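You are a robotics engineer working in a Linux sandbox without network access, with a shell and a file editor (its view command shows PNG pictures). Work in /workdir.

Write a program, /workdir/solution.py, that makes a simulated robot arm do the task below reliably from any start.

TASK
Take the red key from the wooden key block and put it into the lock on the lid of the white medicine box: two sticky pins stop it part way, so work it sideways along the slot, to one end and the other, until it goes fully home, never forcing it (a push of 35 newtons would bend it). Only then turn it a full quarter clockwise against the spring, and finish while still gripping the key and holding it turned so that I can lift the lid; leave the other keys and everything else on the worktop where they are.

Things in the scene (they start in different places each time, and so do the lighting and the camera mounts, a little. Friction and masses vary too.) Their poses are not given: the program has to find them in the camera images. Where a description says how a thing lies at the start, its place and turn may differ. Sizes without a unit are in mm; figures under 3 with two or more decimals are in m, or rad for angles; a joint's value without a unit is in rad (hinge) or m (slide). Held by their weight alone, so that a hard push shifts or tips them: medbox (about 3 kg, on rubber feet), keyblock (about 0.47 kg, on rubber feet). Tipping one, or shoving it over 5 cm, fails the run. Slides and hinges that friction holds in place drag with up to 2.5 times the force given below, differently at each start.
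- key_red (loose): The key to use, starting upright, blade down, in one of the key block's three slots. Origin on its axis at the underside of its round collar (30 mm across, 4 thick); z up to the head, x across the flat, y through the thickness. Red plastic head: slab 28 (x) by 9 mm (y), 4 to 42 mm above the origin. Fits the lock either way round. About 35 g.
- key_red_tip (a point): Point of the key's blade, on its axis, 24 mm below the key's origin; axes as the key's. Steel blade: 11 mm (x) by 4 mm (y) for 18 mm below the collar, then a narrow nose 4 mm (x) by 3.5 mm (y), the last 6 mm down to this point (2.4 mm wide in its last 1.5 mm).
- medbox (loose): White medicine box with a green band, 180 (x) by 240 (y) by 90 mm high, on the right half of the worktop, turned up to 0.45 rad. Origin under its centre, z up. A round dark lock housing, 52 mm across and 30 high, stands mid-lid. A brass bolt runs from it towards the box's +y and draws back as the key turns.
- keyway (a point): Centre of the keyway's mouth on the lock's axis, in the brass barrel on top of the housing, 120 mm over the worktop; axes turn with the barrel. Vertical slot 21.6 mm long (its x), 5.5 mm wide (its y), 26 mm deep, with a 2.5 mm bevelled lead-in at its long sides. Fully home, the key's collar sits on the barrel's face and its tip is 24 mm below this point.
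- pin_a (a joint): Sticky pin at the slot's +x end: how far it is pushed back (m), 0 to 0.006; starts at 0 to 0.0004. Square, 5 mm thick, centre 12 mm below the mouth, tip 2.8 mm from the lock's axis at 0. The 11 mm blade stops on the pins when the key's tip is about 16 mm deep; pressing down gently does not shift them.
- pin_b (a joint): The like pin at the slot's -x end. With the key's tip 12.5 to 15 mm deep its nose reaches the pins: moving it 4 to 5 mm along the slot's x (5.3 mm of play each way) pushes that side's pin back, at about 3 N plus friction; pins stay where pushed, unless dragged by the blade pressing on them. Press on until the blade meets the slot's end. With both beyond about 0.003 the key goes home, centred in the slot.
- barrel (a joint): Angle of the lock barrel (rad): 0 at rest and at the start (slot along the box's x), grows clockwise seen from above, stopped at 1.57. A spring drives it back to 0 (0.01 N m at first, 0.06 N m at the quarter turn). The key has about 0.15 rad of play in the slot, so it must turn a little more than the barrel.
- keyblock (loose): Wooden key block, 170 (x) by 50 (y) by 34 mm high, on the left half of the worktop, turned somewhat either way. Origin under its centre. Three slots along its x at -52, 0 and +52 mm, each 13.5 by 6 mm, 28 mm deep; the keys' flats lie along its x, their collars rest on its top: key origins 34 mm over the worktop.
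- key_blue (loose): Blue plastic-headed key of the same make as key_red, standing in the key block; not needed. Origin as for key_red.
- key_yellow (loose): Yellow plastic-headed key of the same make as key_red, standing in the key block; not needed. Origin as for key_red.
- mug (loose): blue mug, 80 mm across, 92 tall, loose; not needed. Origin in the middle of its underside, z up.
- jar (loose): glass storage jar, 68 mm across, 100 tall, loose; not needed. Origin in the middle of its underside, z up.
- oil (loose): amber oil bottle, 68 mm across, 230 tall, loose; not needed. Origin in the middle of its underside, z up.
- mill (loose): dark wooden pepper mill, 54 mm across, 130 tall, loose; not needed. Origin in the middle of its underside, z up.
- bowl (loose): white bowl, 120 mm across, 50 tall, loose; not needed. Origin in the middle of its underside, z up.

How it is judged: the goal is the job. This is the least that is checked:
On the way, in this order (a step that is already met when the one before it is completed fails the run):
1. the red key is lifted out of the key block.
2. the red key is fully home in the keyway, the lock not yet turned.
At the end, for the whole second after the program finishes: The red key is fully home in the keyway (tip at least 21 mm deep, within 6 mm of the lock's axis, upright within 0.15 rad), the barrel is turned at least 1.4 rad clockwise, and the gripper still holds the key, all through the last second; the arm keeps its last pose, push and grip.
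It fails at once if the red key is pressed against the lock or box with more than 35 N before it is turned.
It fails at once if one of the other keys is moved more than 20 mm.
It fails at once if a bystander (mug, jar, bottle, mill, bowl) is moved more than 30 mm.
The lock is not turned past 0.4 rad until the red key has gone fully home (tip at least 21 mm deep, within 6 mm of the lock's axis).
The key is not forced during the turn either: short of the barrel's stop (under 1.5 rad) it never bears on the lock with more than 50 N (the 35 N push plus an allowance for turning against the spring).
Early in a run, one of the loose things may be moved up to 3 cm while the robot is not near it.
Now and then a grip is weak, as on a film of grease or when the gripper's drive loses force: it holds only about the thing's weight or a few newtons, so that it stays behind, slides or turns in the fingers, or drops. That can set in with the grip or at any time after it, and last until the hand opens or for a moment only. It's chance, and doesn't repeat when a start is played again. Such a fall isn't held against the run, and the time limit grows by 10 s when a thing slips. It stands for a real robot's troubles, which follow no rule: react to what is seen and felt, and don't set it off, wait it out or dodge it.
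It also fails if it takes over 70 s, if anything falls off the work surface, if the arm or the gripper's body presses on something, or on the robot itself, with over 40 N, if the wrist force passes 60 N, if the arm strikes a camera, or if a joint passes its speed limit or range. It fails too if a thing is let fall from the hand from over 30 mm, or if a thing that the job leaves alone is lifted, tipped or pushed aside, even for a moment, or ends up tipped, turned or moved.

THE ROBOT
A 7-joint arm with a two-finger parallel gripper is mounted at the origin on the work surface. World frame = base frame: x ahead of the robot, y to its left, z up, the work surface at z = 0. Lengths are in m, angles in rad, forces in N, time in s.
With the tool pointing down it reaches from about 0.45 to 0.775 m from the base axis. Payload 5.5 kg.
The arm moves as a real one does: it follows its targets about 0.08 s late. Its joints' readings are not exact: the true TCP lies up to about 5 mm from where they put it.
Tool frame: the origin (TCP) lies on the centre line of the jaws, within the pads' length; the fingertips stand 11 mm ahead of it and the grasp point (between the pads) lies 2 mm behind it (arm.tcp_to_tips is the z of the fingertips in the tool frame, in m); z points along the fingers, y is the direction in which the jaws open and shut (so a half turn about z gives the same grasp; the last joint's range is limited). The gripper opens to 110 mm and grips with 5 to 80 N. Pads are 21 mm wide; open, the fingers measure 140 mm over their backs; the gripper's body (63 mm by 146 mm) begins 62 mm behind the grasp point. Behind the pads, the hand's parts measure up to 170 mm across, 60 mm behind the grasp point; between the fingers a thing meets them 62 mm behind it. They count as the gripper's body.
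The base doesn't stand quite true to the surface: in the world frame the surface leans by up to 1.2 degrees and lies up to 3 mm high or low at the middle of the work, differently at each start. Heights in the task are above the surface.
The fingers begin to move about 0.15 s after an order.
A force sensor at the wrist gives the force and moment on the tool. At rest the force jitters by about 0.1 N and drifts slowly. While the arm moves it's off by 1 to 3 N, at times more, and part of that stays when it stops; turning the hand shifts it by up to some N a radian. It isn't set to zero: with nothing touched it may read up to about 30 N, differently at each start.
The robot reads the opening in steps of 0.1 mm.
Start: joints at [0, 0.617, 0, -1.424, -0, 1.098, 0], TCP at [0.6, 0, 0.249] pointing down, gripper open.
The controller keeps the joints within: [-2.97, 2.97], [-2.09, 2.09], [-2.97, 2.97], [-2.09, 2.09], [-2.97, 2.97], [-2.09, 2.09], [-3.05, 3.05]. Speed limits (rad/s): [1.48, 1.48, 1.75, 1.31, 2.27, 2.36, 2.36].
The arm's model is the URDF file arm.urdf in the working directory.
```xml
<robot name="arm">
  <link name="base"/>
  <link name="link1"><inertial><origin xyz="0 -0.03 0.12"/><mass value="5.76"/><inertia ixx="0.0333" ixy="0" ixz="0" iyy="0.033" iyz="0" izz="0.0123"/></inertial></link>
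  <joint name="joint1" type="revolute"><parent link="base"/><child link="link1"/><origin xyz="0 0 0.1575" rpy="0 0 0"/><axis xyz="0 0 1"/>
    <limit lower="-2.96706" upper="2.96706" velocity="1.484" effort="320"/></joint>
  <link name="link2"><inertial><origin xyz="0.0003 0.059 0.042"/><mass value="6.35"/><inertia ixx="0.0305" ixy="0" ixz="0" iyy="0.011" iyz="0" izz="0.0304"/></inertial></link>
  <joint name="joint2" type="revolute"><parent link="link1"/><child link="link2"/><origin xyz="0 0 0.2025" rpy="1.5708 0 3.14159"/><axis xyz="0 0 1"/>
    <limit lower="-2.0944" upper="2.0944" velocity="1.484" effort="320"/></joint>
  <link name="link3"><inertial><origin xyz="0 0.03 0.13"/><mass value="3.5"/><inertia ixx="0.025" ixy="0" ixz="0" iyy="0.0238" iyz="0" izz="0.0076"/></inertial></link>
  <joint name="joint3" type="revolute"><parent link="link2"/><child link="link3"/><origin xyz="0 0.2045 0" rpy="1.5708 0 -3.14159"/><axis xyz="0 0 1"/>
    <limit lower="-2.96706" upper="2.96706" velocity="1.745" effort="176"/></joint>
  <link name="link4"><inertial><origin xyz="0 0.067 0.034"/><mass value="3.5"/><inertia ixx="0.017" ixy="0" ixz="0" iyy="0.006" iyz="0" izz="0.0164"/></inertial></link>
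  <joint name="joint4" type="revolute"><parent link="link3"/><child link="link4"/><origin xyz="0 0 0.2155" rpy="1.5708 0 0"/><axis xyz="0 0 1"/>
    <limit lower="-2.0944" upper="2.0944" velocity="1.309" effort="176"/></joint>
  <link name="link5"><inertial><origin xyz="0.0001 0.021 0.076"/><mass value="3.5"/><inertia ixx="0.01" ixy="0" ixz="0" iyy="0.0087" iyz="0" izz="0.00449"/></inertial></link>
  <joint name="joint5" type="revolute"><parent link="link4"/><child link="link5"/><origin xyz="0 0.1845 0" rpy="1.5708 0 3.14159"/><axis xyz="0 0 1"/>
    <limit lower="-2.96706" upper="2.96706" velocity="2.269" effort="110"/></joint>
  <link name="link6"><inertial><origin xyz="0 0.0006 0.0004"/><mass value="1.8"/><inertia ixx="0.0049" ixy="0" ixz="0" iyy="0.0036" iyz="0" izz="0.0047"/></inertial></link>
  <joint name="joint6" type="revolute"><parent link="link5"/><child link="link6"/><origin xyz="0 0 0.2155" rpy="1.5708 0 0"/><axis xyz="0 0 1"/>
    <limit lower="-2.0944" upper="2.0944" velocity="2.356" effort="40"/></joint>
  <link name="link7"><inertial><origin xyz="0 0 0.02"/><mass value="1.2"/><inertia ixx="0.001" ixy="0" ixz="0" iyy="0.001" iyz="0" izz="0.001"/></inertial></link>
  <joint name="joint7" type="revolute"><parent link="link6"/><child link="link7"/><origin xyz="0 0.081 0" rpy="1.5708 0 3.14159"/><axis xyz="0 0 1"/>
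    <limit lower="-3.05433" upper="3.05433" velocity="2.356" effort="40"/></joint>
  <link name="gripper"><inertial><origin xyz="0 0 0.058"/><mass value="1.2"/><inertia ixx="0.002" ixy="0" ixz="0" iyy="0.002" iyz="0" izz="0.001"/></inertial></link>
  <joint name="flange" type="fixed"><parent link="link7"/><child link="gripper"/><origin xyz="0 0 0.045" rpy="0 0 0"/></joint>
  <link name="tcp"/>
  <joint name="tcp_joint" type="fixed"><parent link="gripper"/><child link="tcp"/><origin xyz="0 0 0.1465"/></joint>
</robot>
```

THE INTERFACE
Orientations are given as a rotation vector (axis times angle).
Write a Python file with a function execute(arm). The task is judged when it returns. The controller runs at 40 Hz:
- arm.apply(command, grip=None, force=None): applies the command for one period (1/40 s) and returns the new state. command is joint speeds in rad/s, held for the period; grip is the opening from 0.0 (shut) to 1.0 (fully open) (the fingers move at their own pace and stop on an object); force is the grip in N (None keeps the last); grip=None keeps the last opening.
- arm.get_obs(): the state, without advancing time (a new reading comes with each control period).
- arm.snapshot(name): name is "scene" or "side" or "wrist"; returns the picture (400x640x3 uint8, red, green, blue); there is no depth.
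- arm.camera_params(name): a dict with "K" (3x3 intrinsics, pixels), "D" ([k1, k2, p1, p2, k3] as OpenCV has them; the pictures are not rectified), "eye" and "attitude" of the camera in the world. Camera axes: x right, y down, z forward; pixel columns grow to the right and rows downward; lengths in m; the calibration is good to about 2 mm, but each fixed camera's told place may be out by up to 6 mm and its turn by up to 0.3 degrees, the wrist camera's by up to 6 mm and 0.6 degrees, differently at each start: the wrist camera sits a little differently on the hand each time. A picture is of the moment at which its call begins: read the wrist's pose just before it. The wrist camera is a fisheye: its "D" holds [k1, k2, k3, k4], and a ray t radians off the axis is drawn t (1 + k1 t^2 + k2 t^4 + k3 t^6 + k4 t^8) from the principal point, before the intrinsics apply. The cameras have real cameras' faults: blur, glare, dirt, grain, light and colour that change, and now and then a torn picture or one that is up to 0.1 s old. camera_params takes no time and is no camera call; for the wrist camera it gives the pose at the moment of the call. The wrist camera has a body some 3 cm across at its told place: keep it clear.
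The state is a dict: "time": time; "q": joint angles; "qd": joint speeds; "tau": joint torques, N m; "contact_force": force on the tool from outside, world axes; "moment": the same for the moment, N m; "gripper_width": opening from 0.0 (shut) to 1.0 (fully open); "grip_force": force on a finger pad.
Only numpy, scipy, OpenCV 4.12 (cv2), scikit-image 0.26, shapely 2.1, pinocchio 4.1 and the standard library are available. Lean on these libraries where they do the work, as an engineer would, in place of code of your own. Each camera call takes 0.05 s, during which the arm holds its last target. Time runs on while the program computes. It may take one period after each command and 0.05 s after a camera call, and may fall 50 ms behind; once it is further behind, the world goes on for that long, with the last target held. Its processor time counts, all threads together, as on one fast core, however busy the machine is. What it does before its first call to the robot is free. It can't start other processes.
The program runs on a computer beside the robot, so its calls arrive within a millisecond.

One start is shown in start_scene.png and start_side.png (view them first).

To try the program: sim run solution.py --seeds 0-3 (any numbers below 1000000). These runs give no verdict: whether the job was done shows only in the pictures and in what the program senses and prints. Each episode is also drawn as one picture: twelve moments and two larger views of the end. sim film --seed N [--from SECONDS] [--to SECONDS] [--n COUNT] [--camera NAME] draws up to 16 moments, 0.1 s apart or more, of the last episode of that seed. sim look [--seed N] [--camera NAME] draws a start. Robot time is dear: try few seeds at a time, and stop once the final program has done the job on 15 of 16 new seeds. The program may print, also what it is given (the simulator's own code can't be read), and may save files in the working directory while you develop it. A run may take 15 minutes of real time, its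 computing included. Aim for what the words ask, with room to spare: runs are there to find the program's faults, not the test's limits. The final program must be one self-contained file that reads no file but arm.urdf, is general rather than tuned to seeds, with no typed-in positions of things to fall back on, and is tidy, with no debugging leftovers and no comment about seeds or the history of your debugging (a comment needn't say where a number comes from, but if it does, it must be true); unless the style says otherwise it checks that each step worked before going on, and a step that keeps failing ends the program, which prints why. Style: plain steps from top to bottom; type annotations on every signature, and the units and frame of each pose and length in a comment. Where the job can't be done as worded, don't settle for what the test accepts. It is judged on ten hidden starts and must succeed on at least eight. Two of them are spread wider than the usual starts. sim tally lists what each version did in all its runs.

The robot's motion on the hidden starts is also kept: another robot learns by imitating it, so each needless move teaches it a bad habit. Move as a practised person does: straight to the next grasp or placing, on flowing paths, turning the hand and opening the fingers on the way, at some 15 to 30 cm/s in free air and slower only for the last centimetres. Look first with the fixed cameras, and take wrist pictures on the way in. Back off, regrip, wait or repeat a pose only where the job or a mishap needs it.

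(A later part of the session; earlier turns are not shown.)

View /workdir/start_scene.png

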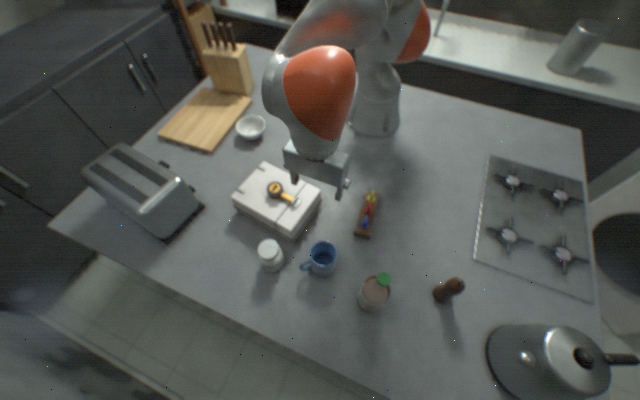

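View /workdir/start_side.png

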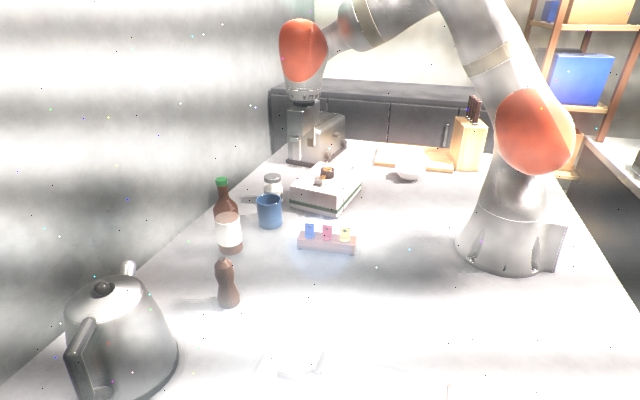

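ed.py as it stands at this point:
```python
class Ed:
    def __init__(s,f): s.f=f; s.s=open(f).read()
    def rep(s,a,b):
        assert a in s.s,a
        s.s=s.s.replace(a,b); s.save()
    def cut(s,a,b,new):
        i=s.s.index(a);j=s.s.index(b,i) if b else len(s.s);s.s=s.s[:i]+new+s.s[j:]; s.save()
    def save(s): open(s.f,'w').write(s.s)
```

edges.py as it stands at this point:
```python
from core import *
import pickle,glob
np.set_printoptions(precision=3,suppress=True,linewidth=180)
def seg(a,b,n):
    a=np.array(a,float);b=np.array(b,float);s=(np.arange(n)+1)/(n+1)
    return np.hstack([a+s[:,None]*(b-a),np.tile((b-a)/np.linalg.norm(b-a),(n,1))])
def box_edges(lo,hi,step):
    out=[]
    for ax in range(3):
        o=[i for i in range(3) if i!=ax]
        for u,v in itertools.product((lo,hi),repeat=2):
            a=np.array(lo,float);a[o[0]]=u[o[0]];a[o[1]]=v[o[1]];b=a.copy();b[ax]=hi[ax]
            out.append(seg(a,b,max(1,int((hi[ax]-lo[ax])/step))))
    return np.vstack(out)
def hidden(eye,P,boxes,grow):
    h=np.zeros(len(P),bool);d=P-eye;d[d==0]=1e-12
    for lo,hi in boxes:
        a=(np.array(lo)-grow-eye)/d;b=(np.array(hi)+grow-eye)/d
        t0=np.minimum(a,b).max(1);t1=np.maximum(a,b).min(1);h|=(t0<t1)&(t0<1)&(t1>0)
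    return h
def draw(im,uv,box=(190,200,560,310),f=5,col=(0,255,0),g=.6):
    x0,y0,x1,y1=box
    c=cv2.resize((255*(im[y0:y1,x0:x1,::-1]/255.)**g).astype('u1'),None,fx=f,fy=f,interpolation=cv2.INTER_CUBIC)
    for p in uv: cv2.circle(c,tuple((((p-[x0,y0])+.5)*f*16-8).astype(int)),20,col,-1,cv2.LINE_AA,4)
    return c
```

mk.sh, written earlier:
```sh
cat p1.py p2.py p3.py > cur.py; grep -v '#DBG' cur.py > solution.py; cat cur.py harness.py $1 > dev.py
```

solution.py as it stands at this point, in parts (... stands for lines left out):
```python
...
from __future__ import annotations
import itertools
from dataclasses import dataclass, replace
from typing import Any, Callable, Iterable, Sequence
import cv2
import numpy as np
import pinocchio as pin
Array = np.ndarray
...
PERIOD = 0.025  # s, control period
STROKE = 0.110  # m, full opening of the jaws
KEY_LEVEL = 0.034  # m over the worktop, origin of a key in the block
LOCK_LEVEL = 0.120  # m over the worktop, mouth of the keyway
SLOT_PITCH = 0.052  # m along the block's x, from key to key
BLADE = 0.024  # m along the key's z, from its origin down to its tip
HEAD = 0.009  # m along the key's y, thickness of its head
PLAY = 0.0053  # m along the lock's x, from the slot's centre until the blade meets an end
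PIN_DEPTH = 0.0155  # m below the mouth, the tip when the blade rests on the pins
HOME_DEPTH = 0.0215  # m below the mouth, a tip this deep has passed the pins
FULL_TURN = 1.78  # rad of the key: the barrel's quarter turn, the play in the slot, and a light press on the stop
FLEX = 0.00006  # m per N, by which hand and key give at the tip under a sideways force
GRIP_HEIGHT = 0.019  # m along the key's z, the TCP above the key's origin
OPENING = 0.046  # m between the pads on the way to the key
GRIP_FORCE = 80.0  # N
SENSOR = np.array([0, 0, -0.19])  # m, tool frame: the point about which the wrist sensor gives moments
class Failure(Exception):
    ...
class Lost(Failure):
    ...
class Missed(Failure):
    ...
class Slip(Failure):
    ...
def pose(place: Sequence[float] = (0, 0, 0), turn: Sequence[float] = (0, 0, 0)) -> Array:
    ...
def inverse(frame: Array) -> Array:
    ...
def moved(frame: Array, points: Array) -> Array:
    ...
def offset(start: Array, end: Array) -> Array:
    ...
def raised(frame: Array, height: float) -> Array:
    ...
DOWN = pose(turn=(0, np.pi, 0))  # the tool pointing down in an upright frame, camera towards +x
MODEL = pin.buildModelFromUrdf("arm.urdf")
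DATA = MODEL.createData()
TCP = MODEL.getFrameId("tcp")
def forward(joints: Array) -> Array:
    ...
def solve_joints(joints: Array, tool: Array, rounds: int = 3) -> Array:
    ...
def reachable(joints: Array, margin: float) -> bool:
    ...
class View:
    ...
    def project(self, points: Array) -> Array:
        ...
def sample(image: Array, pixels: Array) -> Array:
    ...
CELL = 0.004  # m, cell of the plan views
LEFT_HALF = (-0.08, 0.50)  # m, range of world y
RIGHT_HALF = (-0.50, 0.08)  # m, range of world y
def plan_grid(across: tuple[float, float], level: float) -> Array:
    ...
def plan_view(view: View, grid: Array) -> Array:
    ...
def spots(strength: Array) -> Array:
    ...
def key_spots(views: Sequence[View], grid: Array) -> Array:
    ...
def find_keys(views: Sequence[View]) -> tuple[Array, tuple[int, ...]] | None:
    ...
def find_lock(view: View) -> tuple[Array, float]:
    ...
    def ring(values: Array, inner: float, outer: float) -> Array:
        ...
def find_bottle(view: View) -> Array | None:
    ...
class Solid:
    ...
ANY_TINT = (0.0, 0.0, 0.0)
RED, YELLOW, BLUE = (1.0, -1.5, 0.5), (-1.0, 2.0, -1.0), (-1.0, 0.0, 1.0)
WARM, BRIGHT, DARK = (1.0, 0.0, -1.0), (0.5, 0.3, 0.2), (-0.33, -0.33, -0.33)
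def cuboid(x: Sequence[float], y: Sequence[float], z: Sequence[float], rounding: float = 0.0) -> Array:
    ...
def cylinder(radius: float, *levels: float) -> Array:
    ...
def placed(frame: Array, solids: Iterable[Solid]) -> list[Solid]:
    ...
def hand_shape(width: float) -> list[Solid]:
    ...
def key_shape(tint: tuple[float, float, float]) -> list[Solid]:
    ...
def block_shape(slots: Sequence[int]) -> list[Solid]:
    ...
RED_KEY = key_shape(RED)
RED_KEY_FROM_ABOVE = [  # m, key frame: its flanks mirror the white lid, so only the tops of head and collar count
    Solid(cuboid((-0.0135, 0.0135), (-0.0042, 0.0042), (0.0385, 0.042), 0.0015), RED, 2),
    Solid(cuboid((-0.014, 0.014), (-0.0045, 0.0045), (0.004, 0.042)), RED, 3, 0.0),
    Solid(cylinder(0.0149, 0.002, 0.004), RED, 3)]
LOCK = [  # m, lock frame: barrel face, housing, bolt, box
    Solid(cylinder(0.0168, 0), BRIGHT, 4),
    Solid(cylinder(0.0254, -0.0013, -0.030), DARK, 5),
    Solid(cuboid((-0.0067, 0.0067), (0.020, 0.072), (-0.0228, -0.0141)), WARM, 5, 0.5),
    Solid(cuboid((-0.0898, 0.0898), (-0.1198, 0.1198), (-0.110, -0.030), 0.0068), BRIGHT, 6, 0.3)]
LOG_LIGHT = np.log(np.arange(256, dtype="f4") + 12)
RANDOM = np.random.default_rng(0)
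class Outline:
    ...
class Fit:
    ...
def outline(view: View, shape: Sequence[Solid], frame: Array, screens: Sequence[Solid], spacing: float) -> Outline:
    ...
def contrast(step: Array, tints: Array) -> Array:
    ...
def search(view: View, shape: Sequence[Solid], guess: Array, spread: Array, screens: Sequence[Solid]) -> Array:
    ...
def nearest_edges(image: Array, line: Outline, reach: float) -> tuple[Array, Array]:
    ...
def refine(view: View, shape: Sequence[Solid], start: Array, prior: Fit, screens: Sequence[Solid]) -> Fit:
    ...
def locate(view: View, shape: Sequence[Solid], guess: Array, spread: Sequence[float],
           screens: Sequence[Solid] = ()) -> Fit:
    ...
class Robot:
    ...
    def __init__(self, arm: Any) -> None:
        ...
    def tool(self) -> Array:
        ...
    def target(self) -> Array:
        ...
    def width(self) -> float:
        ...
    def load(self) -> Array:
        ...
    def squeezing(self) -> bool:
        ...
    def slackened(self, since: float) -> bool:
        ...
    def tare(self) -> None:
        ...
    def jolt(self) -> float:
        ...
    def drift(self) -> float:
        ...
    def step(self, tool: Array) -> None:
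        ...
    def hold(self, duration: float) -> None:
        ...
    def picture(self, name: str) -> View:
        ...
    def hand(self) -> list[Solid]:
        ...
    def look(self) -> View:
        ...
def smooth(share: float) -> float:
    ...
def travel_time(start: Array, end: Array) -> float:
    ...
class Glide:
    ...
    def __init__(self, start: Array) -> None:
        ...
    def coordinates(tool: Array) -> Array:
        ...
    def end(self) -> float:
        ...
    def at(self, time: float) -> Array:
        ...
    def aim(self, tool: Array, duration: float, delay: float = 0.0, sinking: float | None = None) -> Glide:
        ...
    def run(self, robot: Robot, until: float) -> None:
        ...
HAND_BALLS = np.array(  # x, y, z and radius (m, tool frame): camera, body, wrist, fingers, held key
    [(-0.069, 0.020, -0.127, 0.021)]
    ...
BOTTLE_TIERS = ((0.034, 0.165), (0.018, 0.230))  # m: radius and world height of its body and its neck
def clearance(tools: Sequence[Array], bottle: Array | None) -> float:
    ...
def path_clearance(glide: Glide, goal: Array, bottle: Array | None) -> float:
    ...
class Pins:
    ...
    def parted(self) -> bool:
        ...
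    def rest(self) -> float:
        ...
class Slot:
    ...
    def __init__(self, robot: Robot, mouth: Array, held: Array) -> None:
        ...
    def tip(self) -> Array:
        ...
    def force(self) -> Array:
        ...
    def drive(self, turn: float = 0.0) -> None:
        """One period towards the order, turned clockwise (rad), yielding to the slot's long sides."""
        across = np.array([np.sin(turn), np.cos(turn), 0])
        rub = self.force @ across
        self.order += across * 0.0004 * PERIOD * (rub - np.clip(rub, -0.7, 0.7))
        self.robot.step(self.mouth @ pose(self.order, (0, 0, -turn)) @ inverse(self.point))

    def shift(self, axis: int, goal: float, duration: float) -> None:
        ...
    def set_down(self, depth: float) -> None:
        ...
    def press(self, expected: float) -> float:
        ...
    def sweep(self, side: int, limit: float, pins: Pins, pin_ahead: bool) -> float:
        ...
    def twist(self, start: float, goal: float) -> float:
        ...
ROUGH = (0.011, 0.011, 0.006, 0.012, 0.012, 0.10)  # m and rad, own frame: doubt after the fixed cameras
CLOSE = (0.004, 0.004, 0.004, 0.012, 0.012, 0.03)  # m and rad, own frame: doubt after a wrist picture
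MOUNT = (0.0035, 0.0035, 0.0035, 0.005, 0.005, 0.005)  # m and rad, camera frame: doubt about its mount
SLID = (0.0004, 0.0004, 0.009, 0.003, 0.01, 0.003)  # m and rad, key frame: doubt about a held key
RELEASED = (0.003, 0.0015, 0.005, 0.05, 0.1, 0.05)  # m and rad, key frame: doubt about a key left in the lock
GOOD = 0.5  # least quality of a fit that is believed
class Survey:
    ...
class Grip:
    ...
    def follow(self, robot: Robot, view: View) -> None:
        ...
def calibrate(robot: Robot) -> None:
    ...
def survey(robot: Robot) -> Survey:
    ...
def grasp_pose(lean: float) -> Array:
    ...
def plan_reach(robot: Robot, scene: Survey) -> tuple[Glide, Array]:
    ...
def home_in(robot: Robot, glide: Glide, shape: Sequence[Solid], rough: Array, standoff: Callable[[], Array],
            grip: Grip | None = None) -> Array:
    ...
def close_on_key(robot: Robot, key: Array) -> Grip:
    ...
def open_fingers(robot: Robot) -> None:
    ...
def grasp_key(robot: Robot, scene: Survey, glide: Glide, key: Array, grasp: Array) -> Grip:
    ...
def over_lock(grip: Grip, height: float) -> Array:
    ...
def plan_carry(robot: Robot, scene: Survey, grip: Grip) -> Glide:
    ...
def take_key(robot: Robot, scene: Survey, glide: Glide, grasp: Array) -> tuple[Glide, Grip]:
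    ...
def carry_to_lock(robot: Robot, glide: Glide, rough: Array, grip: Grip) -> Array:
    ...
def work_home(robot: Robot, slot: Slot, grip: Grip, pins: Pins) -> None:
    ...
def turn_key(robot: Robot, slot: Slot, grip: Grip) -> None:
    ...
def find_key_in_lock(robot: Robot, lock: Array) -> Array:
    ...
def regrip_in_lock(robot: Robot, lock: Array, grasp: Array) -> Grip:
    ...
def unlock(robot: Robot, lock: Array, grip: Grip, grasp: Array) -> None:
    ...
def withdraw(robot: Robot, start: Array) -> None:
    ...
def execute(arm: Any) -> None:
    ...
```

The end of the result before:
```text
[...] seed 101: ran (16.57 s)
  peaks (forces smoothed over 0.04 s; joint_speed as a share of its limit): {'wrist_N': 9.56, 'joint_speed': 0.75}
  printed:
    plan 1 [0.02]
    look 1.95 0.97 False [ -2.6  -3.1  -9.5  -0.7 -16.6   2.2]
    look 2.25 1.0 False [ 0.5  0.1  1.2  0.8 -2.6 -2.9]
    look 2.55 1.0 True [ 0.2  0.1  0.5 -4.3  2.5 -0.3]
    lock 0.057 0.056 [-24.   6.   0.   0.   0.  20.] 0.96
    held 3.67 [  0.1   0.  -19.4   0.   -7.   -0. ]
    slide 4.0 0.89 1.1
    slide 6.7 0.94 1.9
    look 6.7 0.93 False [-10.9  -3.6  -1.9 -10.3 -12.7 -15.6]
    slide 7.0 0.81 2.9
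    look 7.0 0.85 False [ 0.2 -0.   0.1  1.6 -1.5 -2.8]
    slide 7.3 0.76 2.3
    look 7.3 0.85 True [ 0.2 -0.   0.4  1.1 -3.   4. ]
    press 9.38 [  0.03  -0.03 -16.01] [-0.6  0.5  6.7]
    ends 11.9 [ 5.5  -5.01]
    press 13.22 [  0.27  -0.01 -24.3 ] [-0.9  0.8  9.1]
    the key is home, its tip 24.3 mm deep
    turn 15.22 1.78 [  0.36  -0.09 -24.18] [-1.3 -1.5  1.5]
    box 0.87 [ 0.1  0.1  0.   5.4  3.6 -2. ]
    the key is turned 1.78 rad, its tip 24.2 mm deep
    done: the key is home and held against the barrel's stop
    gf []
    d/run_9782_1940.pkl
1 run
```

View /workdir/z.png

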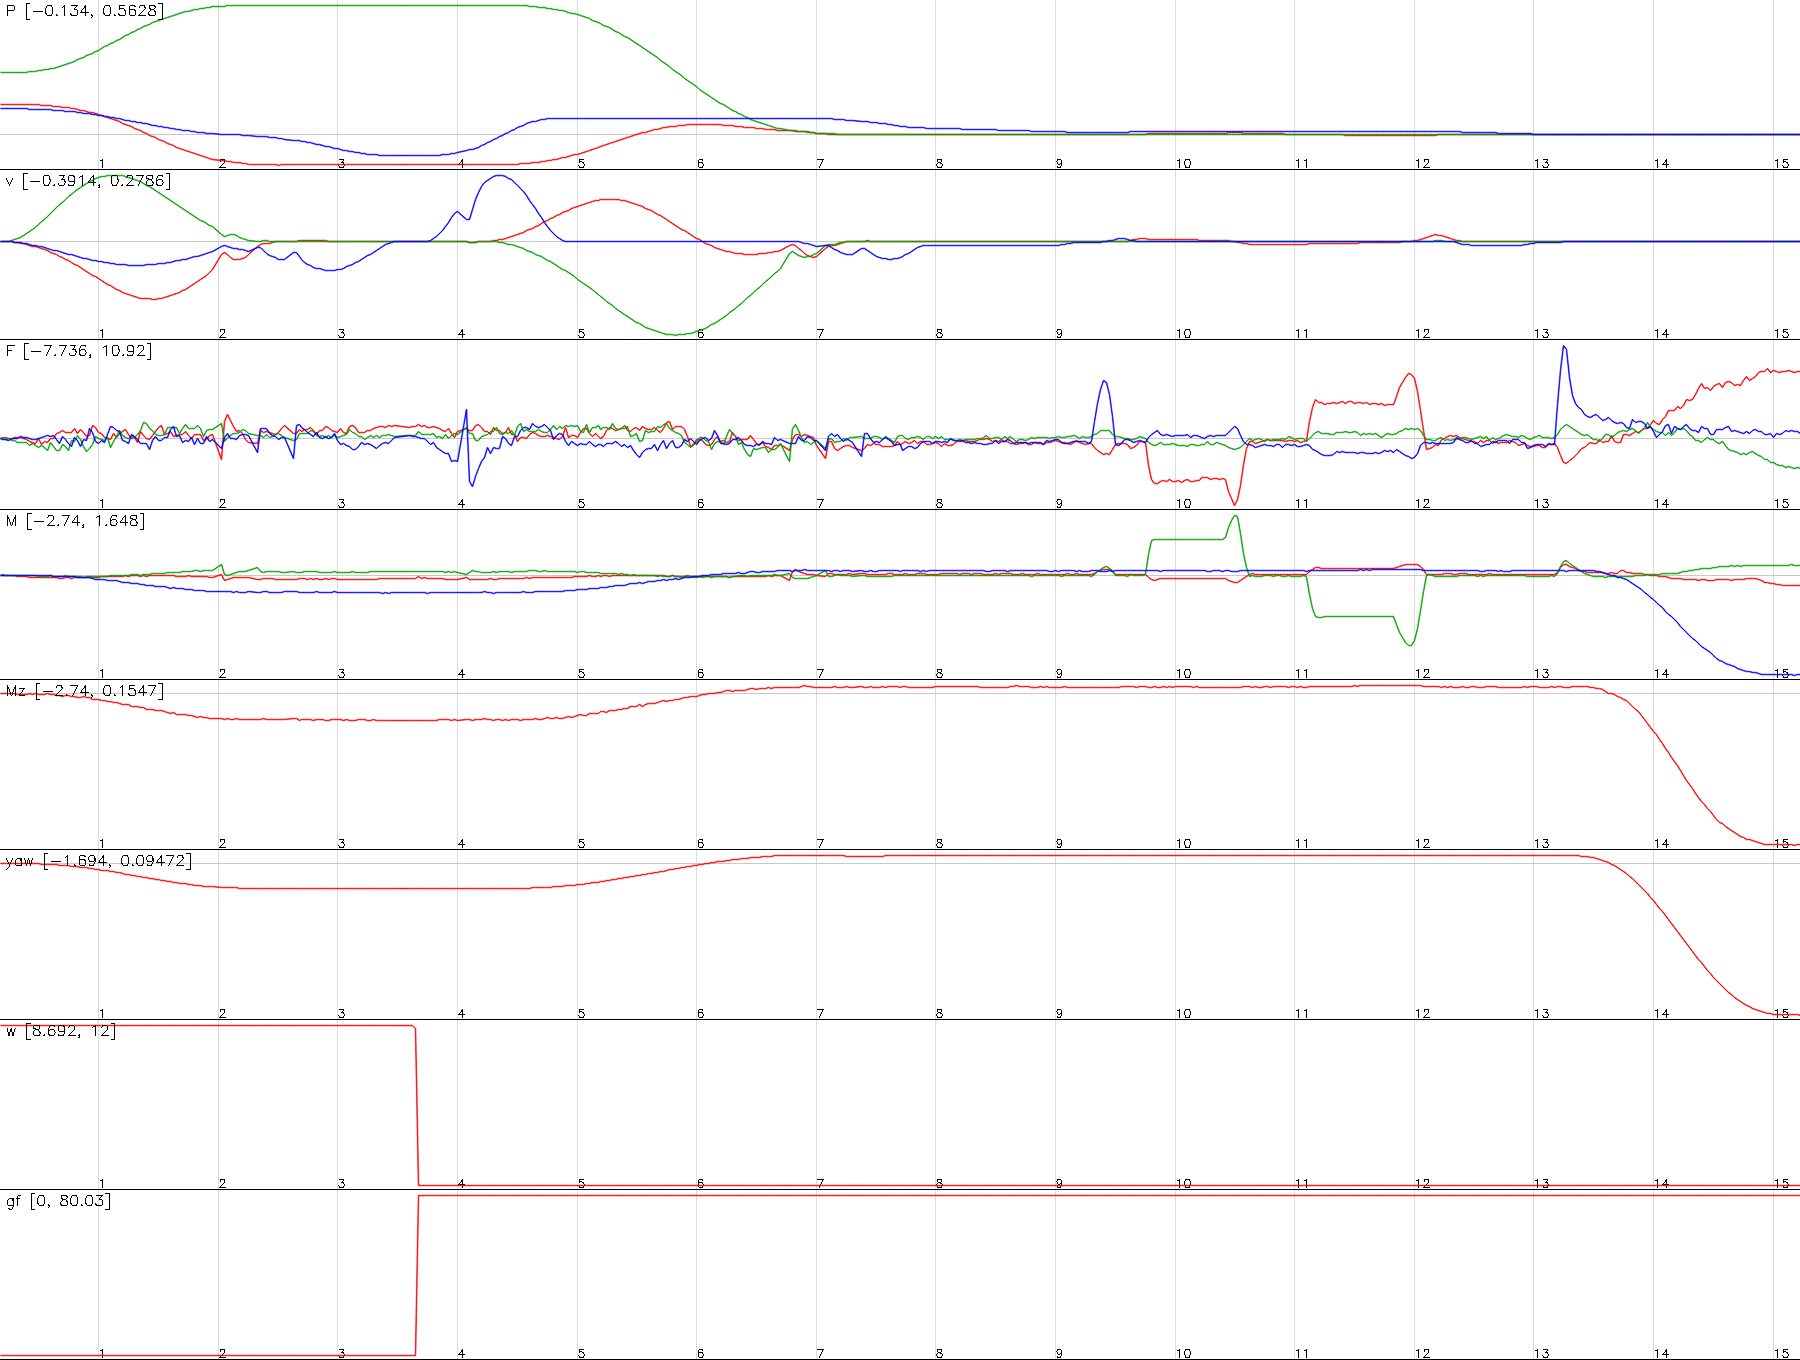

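```bash
cd /workdir; python3 - <<'E'
from ed import Ed
e=Ed('p3.py')
e.rep('''        rub = self.force @ across
''','''        readings = (self.force @ across, self.robot.load[:3] @ self.mouth[:3, :3] @ across)
        rub = np.median([0, *readings])  # N: both zeros wander as the hand turns, so take what they agree on
''')
e.rep("/ 0.23,","/ 0.21,")
E
sh mk.sh; awk 'length>120' solution.py; sim run solution.py --seeds 200-207 | grep -v drawn
```

```text
seed 200: ran (15.15 s)
  peaks (forces smoothed over 0.04 s; joint_speed as a share of its limit): {'wrist_N': 11.52, 'joint_speed': 0.76}
  printed:
    the key is home, its tip 23.6 mm deep
    the key is turned 1.78 rad, its tip 23.5 mm deep
    done: the key is home and held against the barrel's stop
seed 201: ran (15.22 s)
  peaks (forces smoothed over 0.04 s; joint_speed as a share of its limit): {'wrist_N': 8.36, 'joint_speed': 0.85}
  printed:
    the key is home, its tip 23.4 mm deep
    the key is turned 1.78 rad, its tip 23.1 mm deep
    done: the key is home and held against the barrel's stop
seed 202: ran (14.95 s)
  peaks (forces smoothed over 0.04 s; joint_speed as a share of its limit): {'wrist_N': 10.09, 'joint_speed': 0.76}
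  printed:
    the key is home, its tip 24.1 mm deep
    the key is turned 1.78 rad, its tip 24.0 mm deep
    done: the key is home and held against the barrel's stop
seed 203: ran (15.7 s)
  peaks (forces smoothed over 0.04 s; joint_speed as a share of its limit): {'wrist_N': 8.15, 'joint_speed': 0.76}
  printed:
    the key is home, its tip 24.4 mm deep
    the key is turned 1.78 rad, its tip 24.3 mm deep
    done: the key is home and held against the barrel's stop
seed 204: ran (14.92 s)
  peaks (forces smoothed over 0.04 s; joint_speed as a share of its limit): {'wrist_N': 9.83, 'joint_speed': 0.76}
  printed:
    the key is home, its tip 23.8 mm deep
    the key is turned 1.78 rad, its tip 23.7 mm deep
    done: the key is home and held against the barrel's stop
seed 205: ran (14.6 s)
  peaks (forces smoothed over 0.04 s; joint_speed as a share of its limit): {'wrist_N': 7.3, 'joint_speed': 0.75}
  printed:
    the key is home, its tip 23.7 mm deep
    the key is turned 1.78 rad, its tip 23.6 mm deep
    done: the key is home and held against the barrel's stop
seed 206: ran (14.82 s)
  peaks (forces smoothed over 0.04 s; joint_speed as a share of its limit): {'wrist_N': 8.26, 'joint_speed': 0.75}
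  printed:
    the key is home, its tip 23.4 mm deep
    the key is turned 1.78 rad, its tip 23.3 mm deep
    done: the key is home and held against the barrel's stop
seed 207: ran (15.82 s)
  peaks (forces smoothed over 0.04 s; joint_speed as a share of its limit): {'wrist_N': 9.87, 'joint_speed': 0.76}
  printed:
    the key is home, its tip 23.6 mm deep
    the key is turned 1.78 rad, its tip 23.5 mm deep
    done: the key is home and held against the barrel's stop
8 run
```

```bash
cd /workdir; ls pics | grep _201; cp pics/film_*_201.png z1.png; sim run solution.py --seeds 208-215 | grep -v drawn; sim tally | tail -4
```

View /workdir/z1.png

```text
film_75_201.png
seed 208: ran (16.67 s)
  peaks (forces smoothed over 0.04 s; joint_speed as a share of its limit): {'wrist_N': 9.07, 'joint_speed': 0.75}
  printed:
    the key is home, its tip 24.8 mm deep
    the key is turned 1.78 rad, its tip 24.7 mm deep
    done: the key is home and held against the barrel's stop
seed 209: ran (16.1 s)
  peaks (forces smoothed over 0.04 s; joint_speed as a share of its limit): {'wrist_N': 8.13, 'joint_speed': 0.76}
  printed:
    the key is home, its tip 23.9 mm deep
    the key is turned 1.78 rad, its tip 23.7 mm deep
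    done: the key is home and held against the barrel's stop
seed 210: ran (16.52 s)
  peaks (forces smoothed over 0.04 s; joint_speed as a share of its limit): {'wrist_N': 18.1, 'joint_speed': 0.76}
  printed:
    the key is home, its tip 22.5 mm deep
    the key is turned 1.79 rad, its tip 22.4 mm deep
    done: the key is home and held against the barrel's stop
seed 211: ran (20.05 s)
  peaks (forces smoothed over 0.04 s; joint_speed as a share of its limit): {'wrist_N': 8.58, 'joint_speed': 0.85}
  printed:
    weak grip at the block: setting the key down and gripping again
    the key has moved in the fingers: gripping again in the lock
    the key is home, its tip 24.0 mm deep
    the key is turned 1.78 rad, its tip 23.8 mm deep
    done: the key is home and held against the barrel's stop
seed 212: ran (15.3 s)
  peaks (forces smoothed over 0.04 s; joint_speed as a share of its limit): {'wrist_N': 8.69, 'joint_speed': 0.75}
  printed:
    the key is home, its tip 23.9 mm deep
    the key is turned 1.78 rad, its tip 23.8 mm deep
    done: the key is home and held against the barrel's stop
seed 213: ran (14.9 s)
  peaks (forces smoothed over 0.04 s; joint_speed as a share of its limit): {'wrist_N': 8.38, 'joint_speed': 0.76}
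  printed:
    the key is home, its tip 24.4 mm deep
    the key is turned 1.78 rad, its tip 24.3 mm deep
    done: the key is home and held against the barrel's stop
seed 214: ran (16.1 s)
  peaks (forces smoothed over 0.04 s; joint_speed as a share of its limit): {'wrist_N': 9.25, 'joint_speed': 0.75}
  printed:
    the key is home, its tip 24.4 mm deep
    the key is turned 1.78 rad, its tip 24.3 mm deep
    done: the key is home and held against the barrel's stop
seed 215: ran (20.9 s)
  peaks (forces smoothed over 0.04 s; joint_speed as a share of its limit): {'wrist_N': 4.4, 'joint_speed': 0.28}
  printed:
    weak grip at the block: setting the key down and gripping again
    weak grip at the block: setting the key down and gripping again
    weak grip at the block: setting the key down and gripping again
    weak grip at the block: setting the key down and gripping again
    weak grip at the block: setting the key down and gripping again
    weak grip at the block: setting the key down and gripping again
    weak grip at the block: setting the key down and gripping again
    weak grip at the block: setting the key down and gripping again
    weak grip at the block: setting the key down and gripping again
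    weak grip at the block: setting the key down and gripping again
    stopped: the key keeps slipping out of the fingers at the block
8 run
version 10, solution.py: 8 runs, on seeds 100-107; peak wrist force 10 N, highest fall 0 mm, largest shift of a thing to be left alone 0 mm
version 11, dev.py: 4 runs, on seeds 100-101,105,107; peak wrist force 10 N, highest fall 0 mm, largest shift of a thing to be left alone 0 mm
version 12, dev.py: 1 runs, on seeds 101; peak wrist force 10 N, highest fall 0 mm, largest shift of a thing to be left alone 0 mm
version 13, solution.py as it stands: 16 runs, on seeds 200-215; peak wrist force 18 N, highest fall 13 mm, largest shift of a thing to be left alone 0 mm
```

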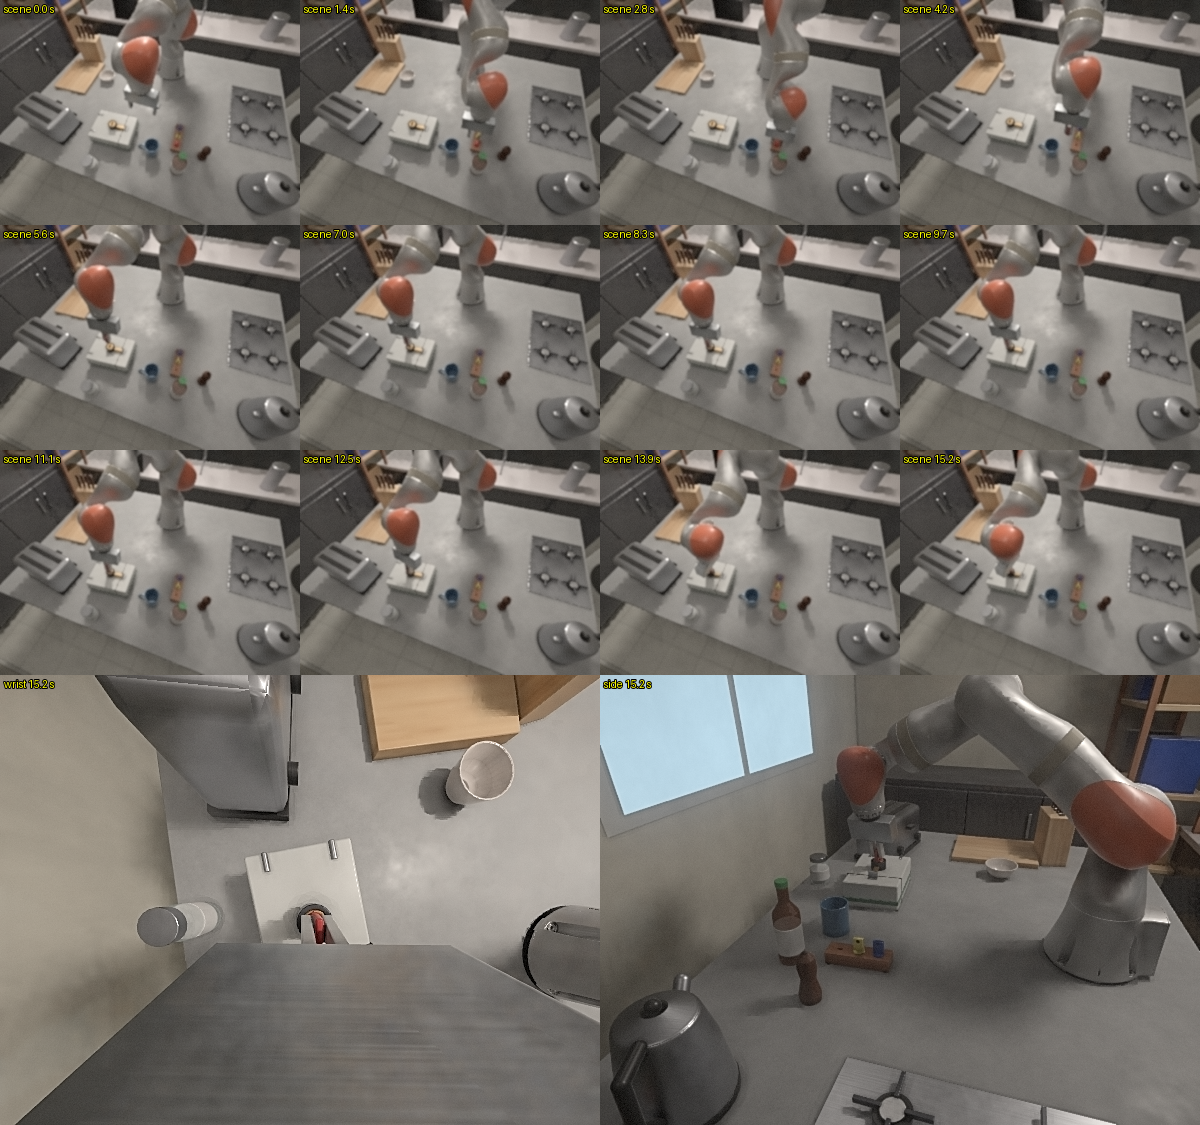

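```bash
cd /workdir; sim run dev.py --seeds 215 | grep -v drawn | tee o.txt | head -24; tail -4 o.txt; F=$(grep -o 'd/run.*pkl' o.txt); python3 - $F <<'E'
from cur import *
from edges import draw
import pickle,sys
def V(p): return View(p[3],p[2]['K'],p[2]['D'],pose(p[2]['eye'],p[2]['attitude']),True)
def H(p): return placed(forward(p[4]['q']),hand_shape(p[4]['gripper_width']*.11))
log,pics=pickle.load(open(sys.argv[1],'rb'));w=[p for p in pics if p[0]=='wrist']
v=V(w[0]);m=locate(replace(v,camera=np.eye(4)),placed(inverse(v.camera),H(w[0])),np.eye(4),MOUNT);print(m.quality,offset(np.eye(4),m.frame))
held=inverse(grasp_pose(0));row=[]
for p in w[3:8]:
    v=V(p);v.camera=v.camera@inverse(m.frame);E=forward(p[4]['q'])@held
    row.append(draw(v.image,outline(v,RED_KEY,E,H(p),.012).pixels,(333,200,387,292),7,g=.8))
cv2.imwrite('z2.png',np.hstack(row))
E
```

View /workdir/z2.png

```text
seed 215: ran (28.27 s)
  peaks (forces smoothed over 0.04 s; joint_speed as a share of its limit): {'wrist_N': 8.44, 'joint_speed': 0.85}
  printed:
    plan 2 [np.float64(0.014), 0.02]
    look 1.43 0.94 False [-10.2   2.    0.1  -1.9   4.7  49.9]
    look 1.73 0.91 False [-1.8  3.4 -4.2 -1.8 18.1  7.7]
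    look 2.02 0.99 False [  0.9  -3.2   1.7  -3.8  16.8 -12.8]
    look 2.33 0.92 False [-0.1 -0.9 -2.3 -2.9  9.6 -1.6]
    look 2.62 0.93 True [-0.1  0.7  2.1 -1.1  4.5  4.3]
    look 2.92 0.91 True [ 0.  -0.   0.2 -0.6  0.2  0.8]
    lock 0.068 0.051 [-19.  -6.   0.   0.   0.  20.] 0.88
    held 3.88 [ -2.4  -0.  -20.2   0.  116.4   0. ]
    slide 4.2 0.86 -4.0
    weak grip at the block: setting the key down and gripping again
    lock 0.07 0.068 [ -0.   0.   0.   0.  -0. -20.] 0.82
    held 5.53 [ -3.5  -0.  -21.3   0.  118.2   0. ]
    slide 5.85 0.79 -3.8
    weak grip at the block: setting the key down and gripping again
    lock 0.069 0.07 [ 0.  0.  0.  0.  0. 20.] 0.85
    held 7.17 [ -4.3  -0.  -21.6   0.  120.   -0. ]
    slide 7.5 0.77 -4.6
    weak grip at the block: setting the key down and gripping again
    lock 0.068 0.069 [-0.  0.  0.  0. -0. -0.] 0.81
    held 8.82 [ -1.9  -0.  -20.3   0.  112.2   0. ]
    done: the key is home and held against the barrel's stop
    gf []
    d/run_9981_1673.pkl
1 run
0.936046511627907 [ 0.002 -0.003  0.001 -0.009 -0.001 -0.005]
```

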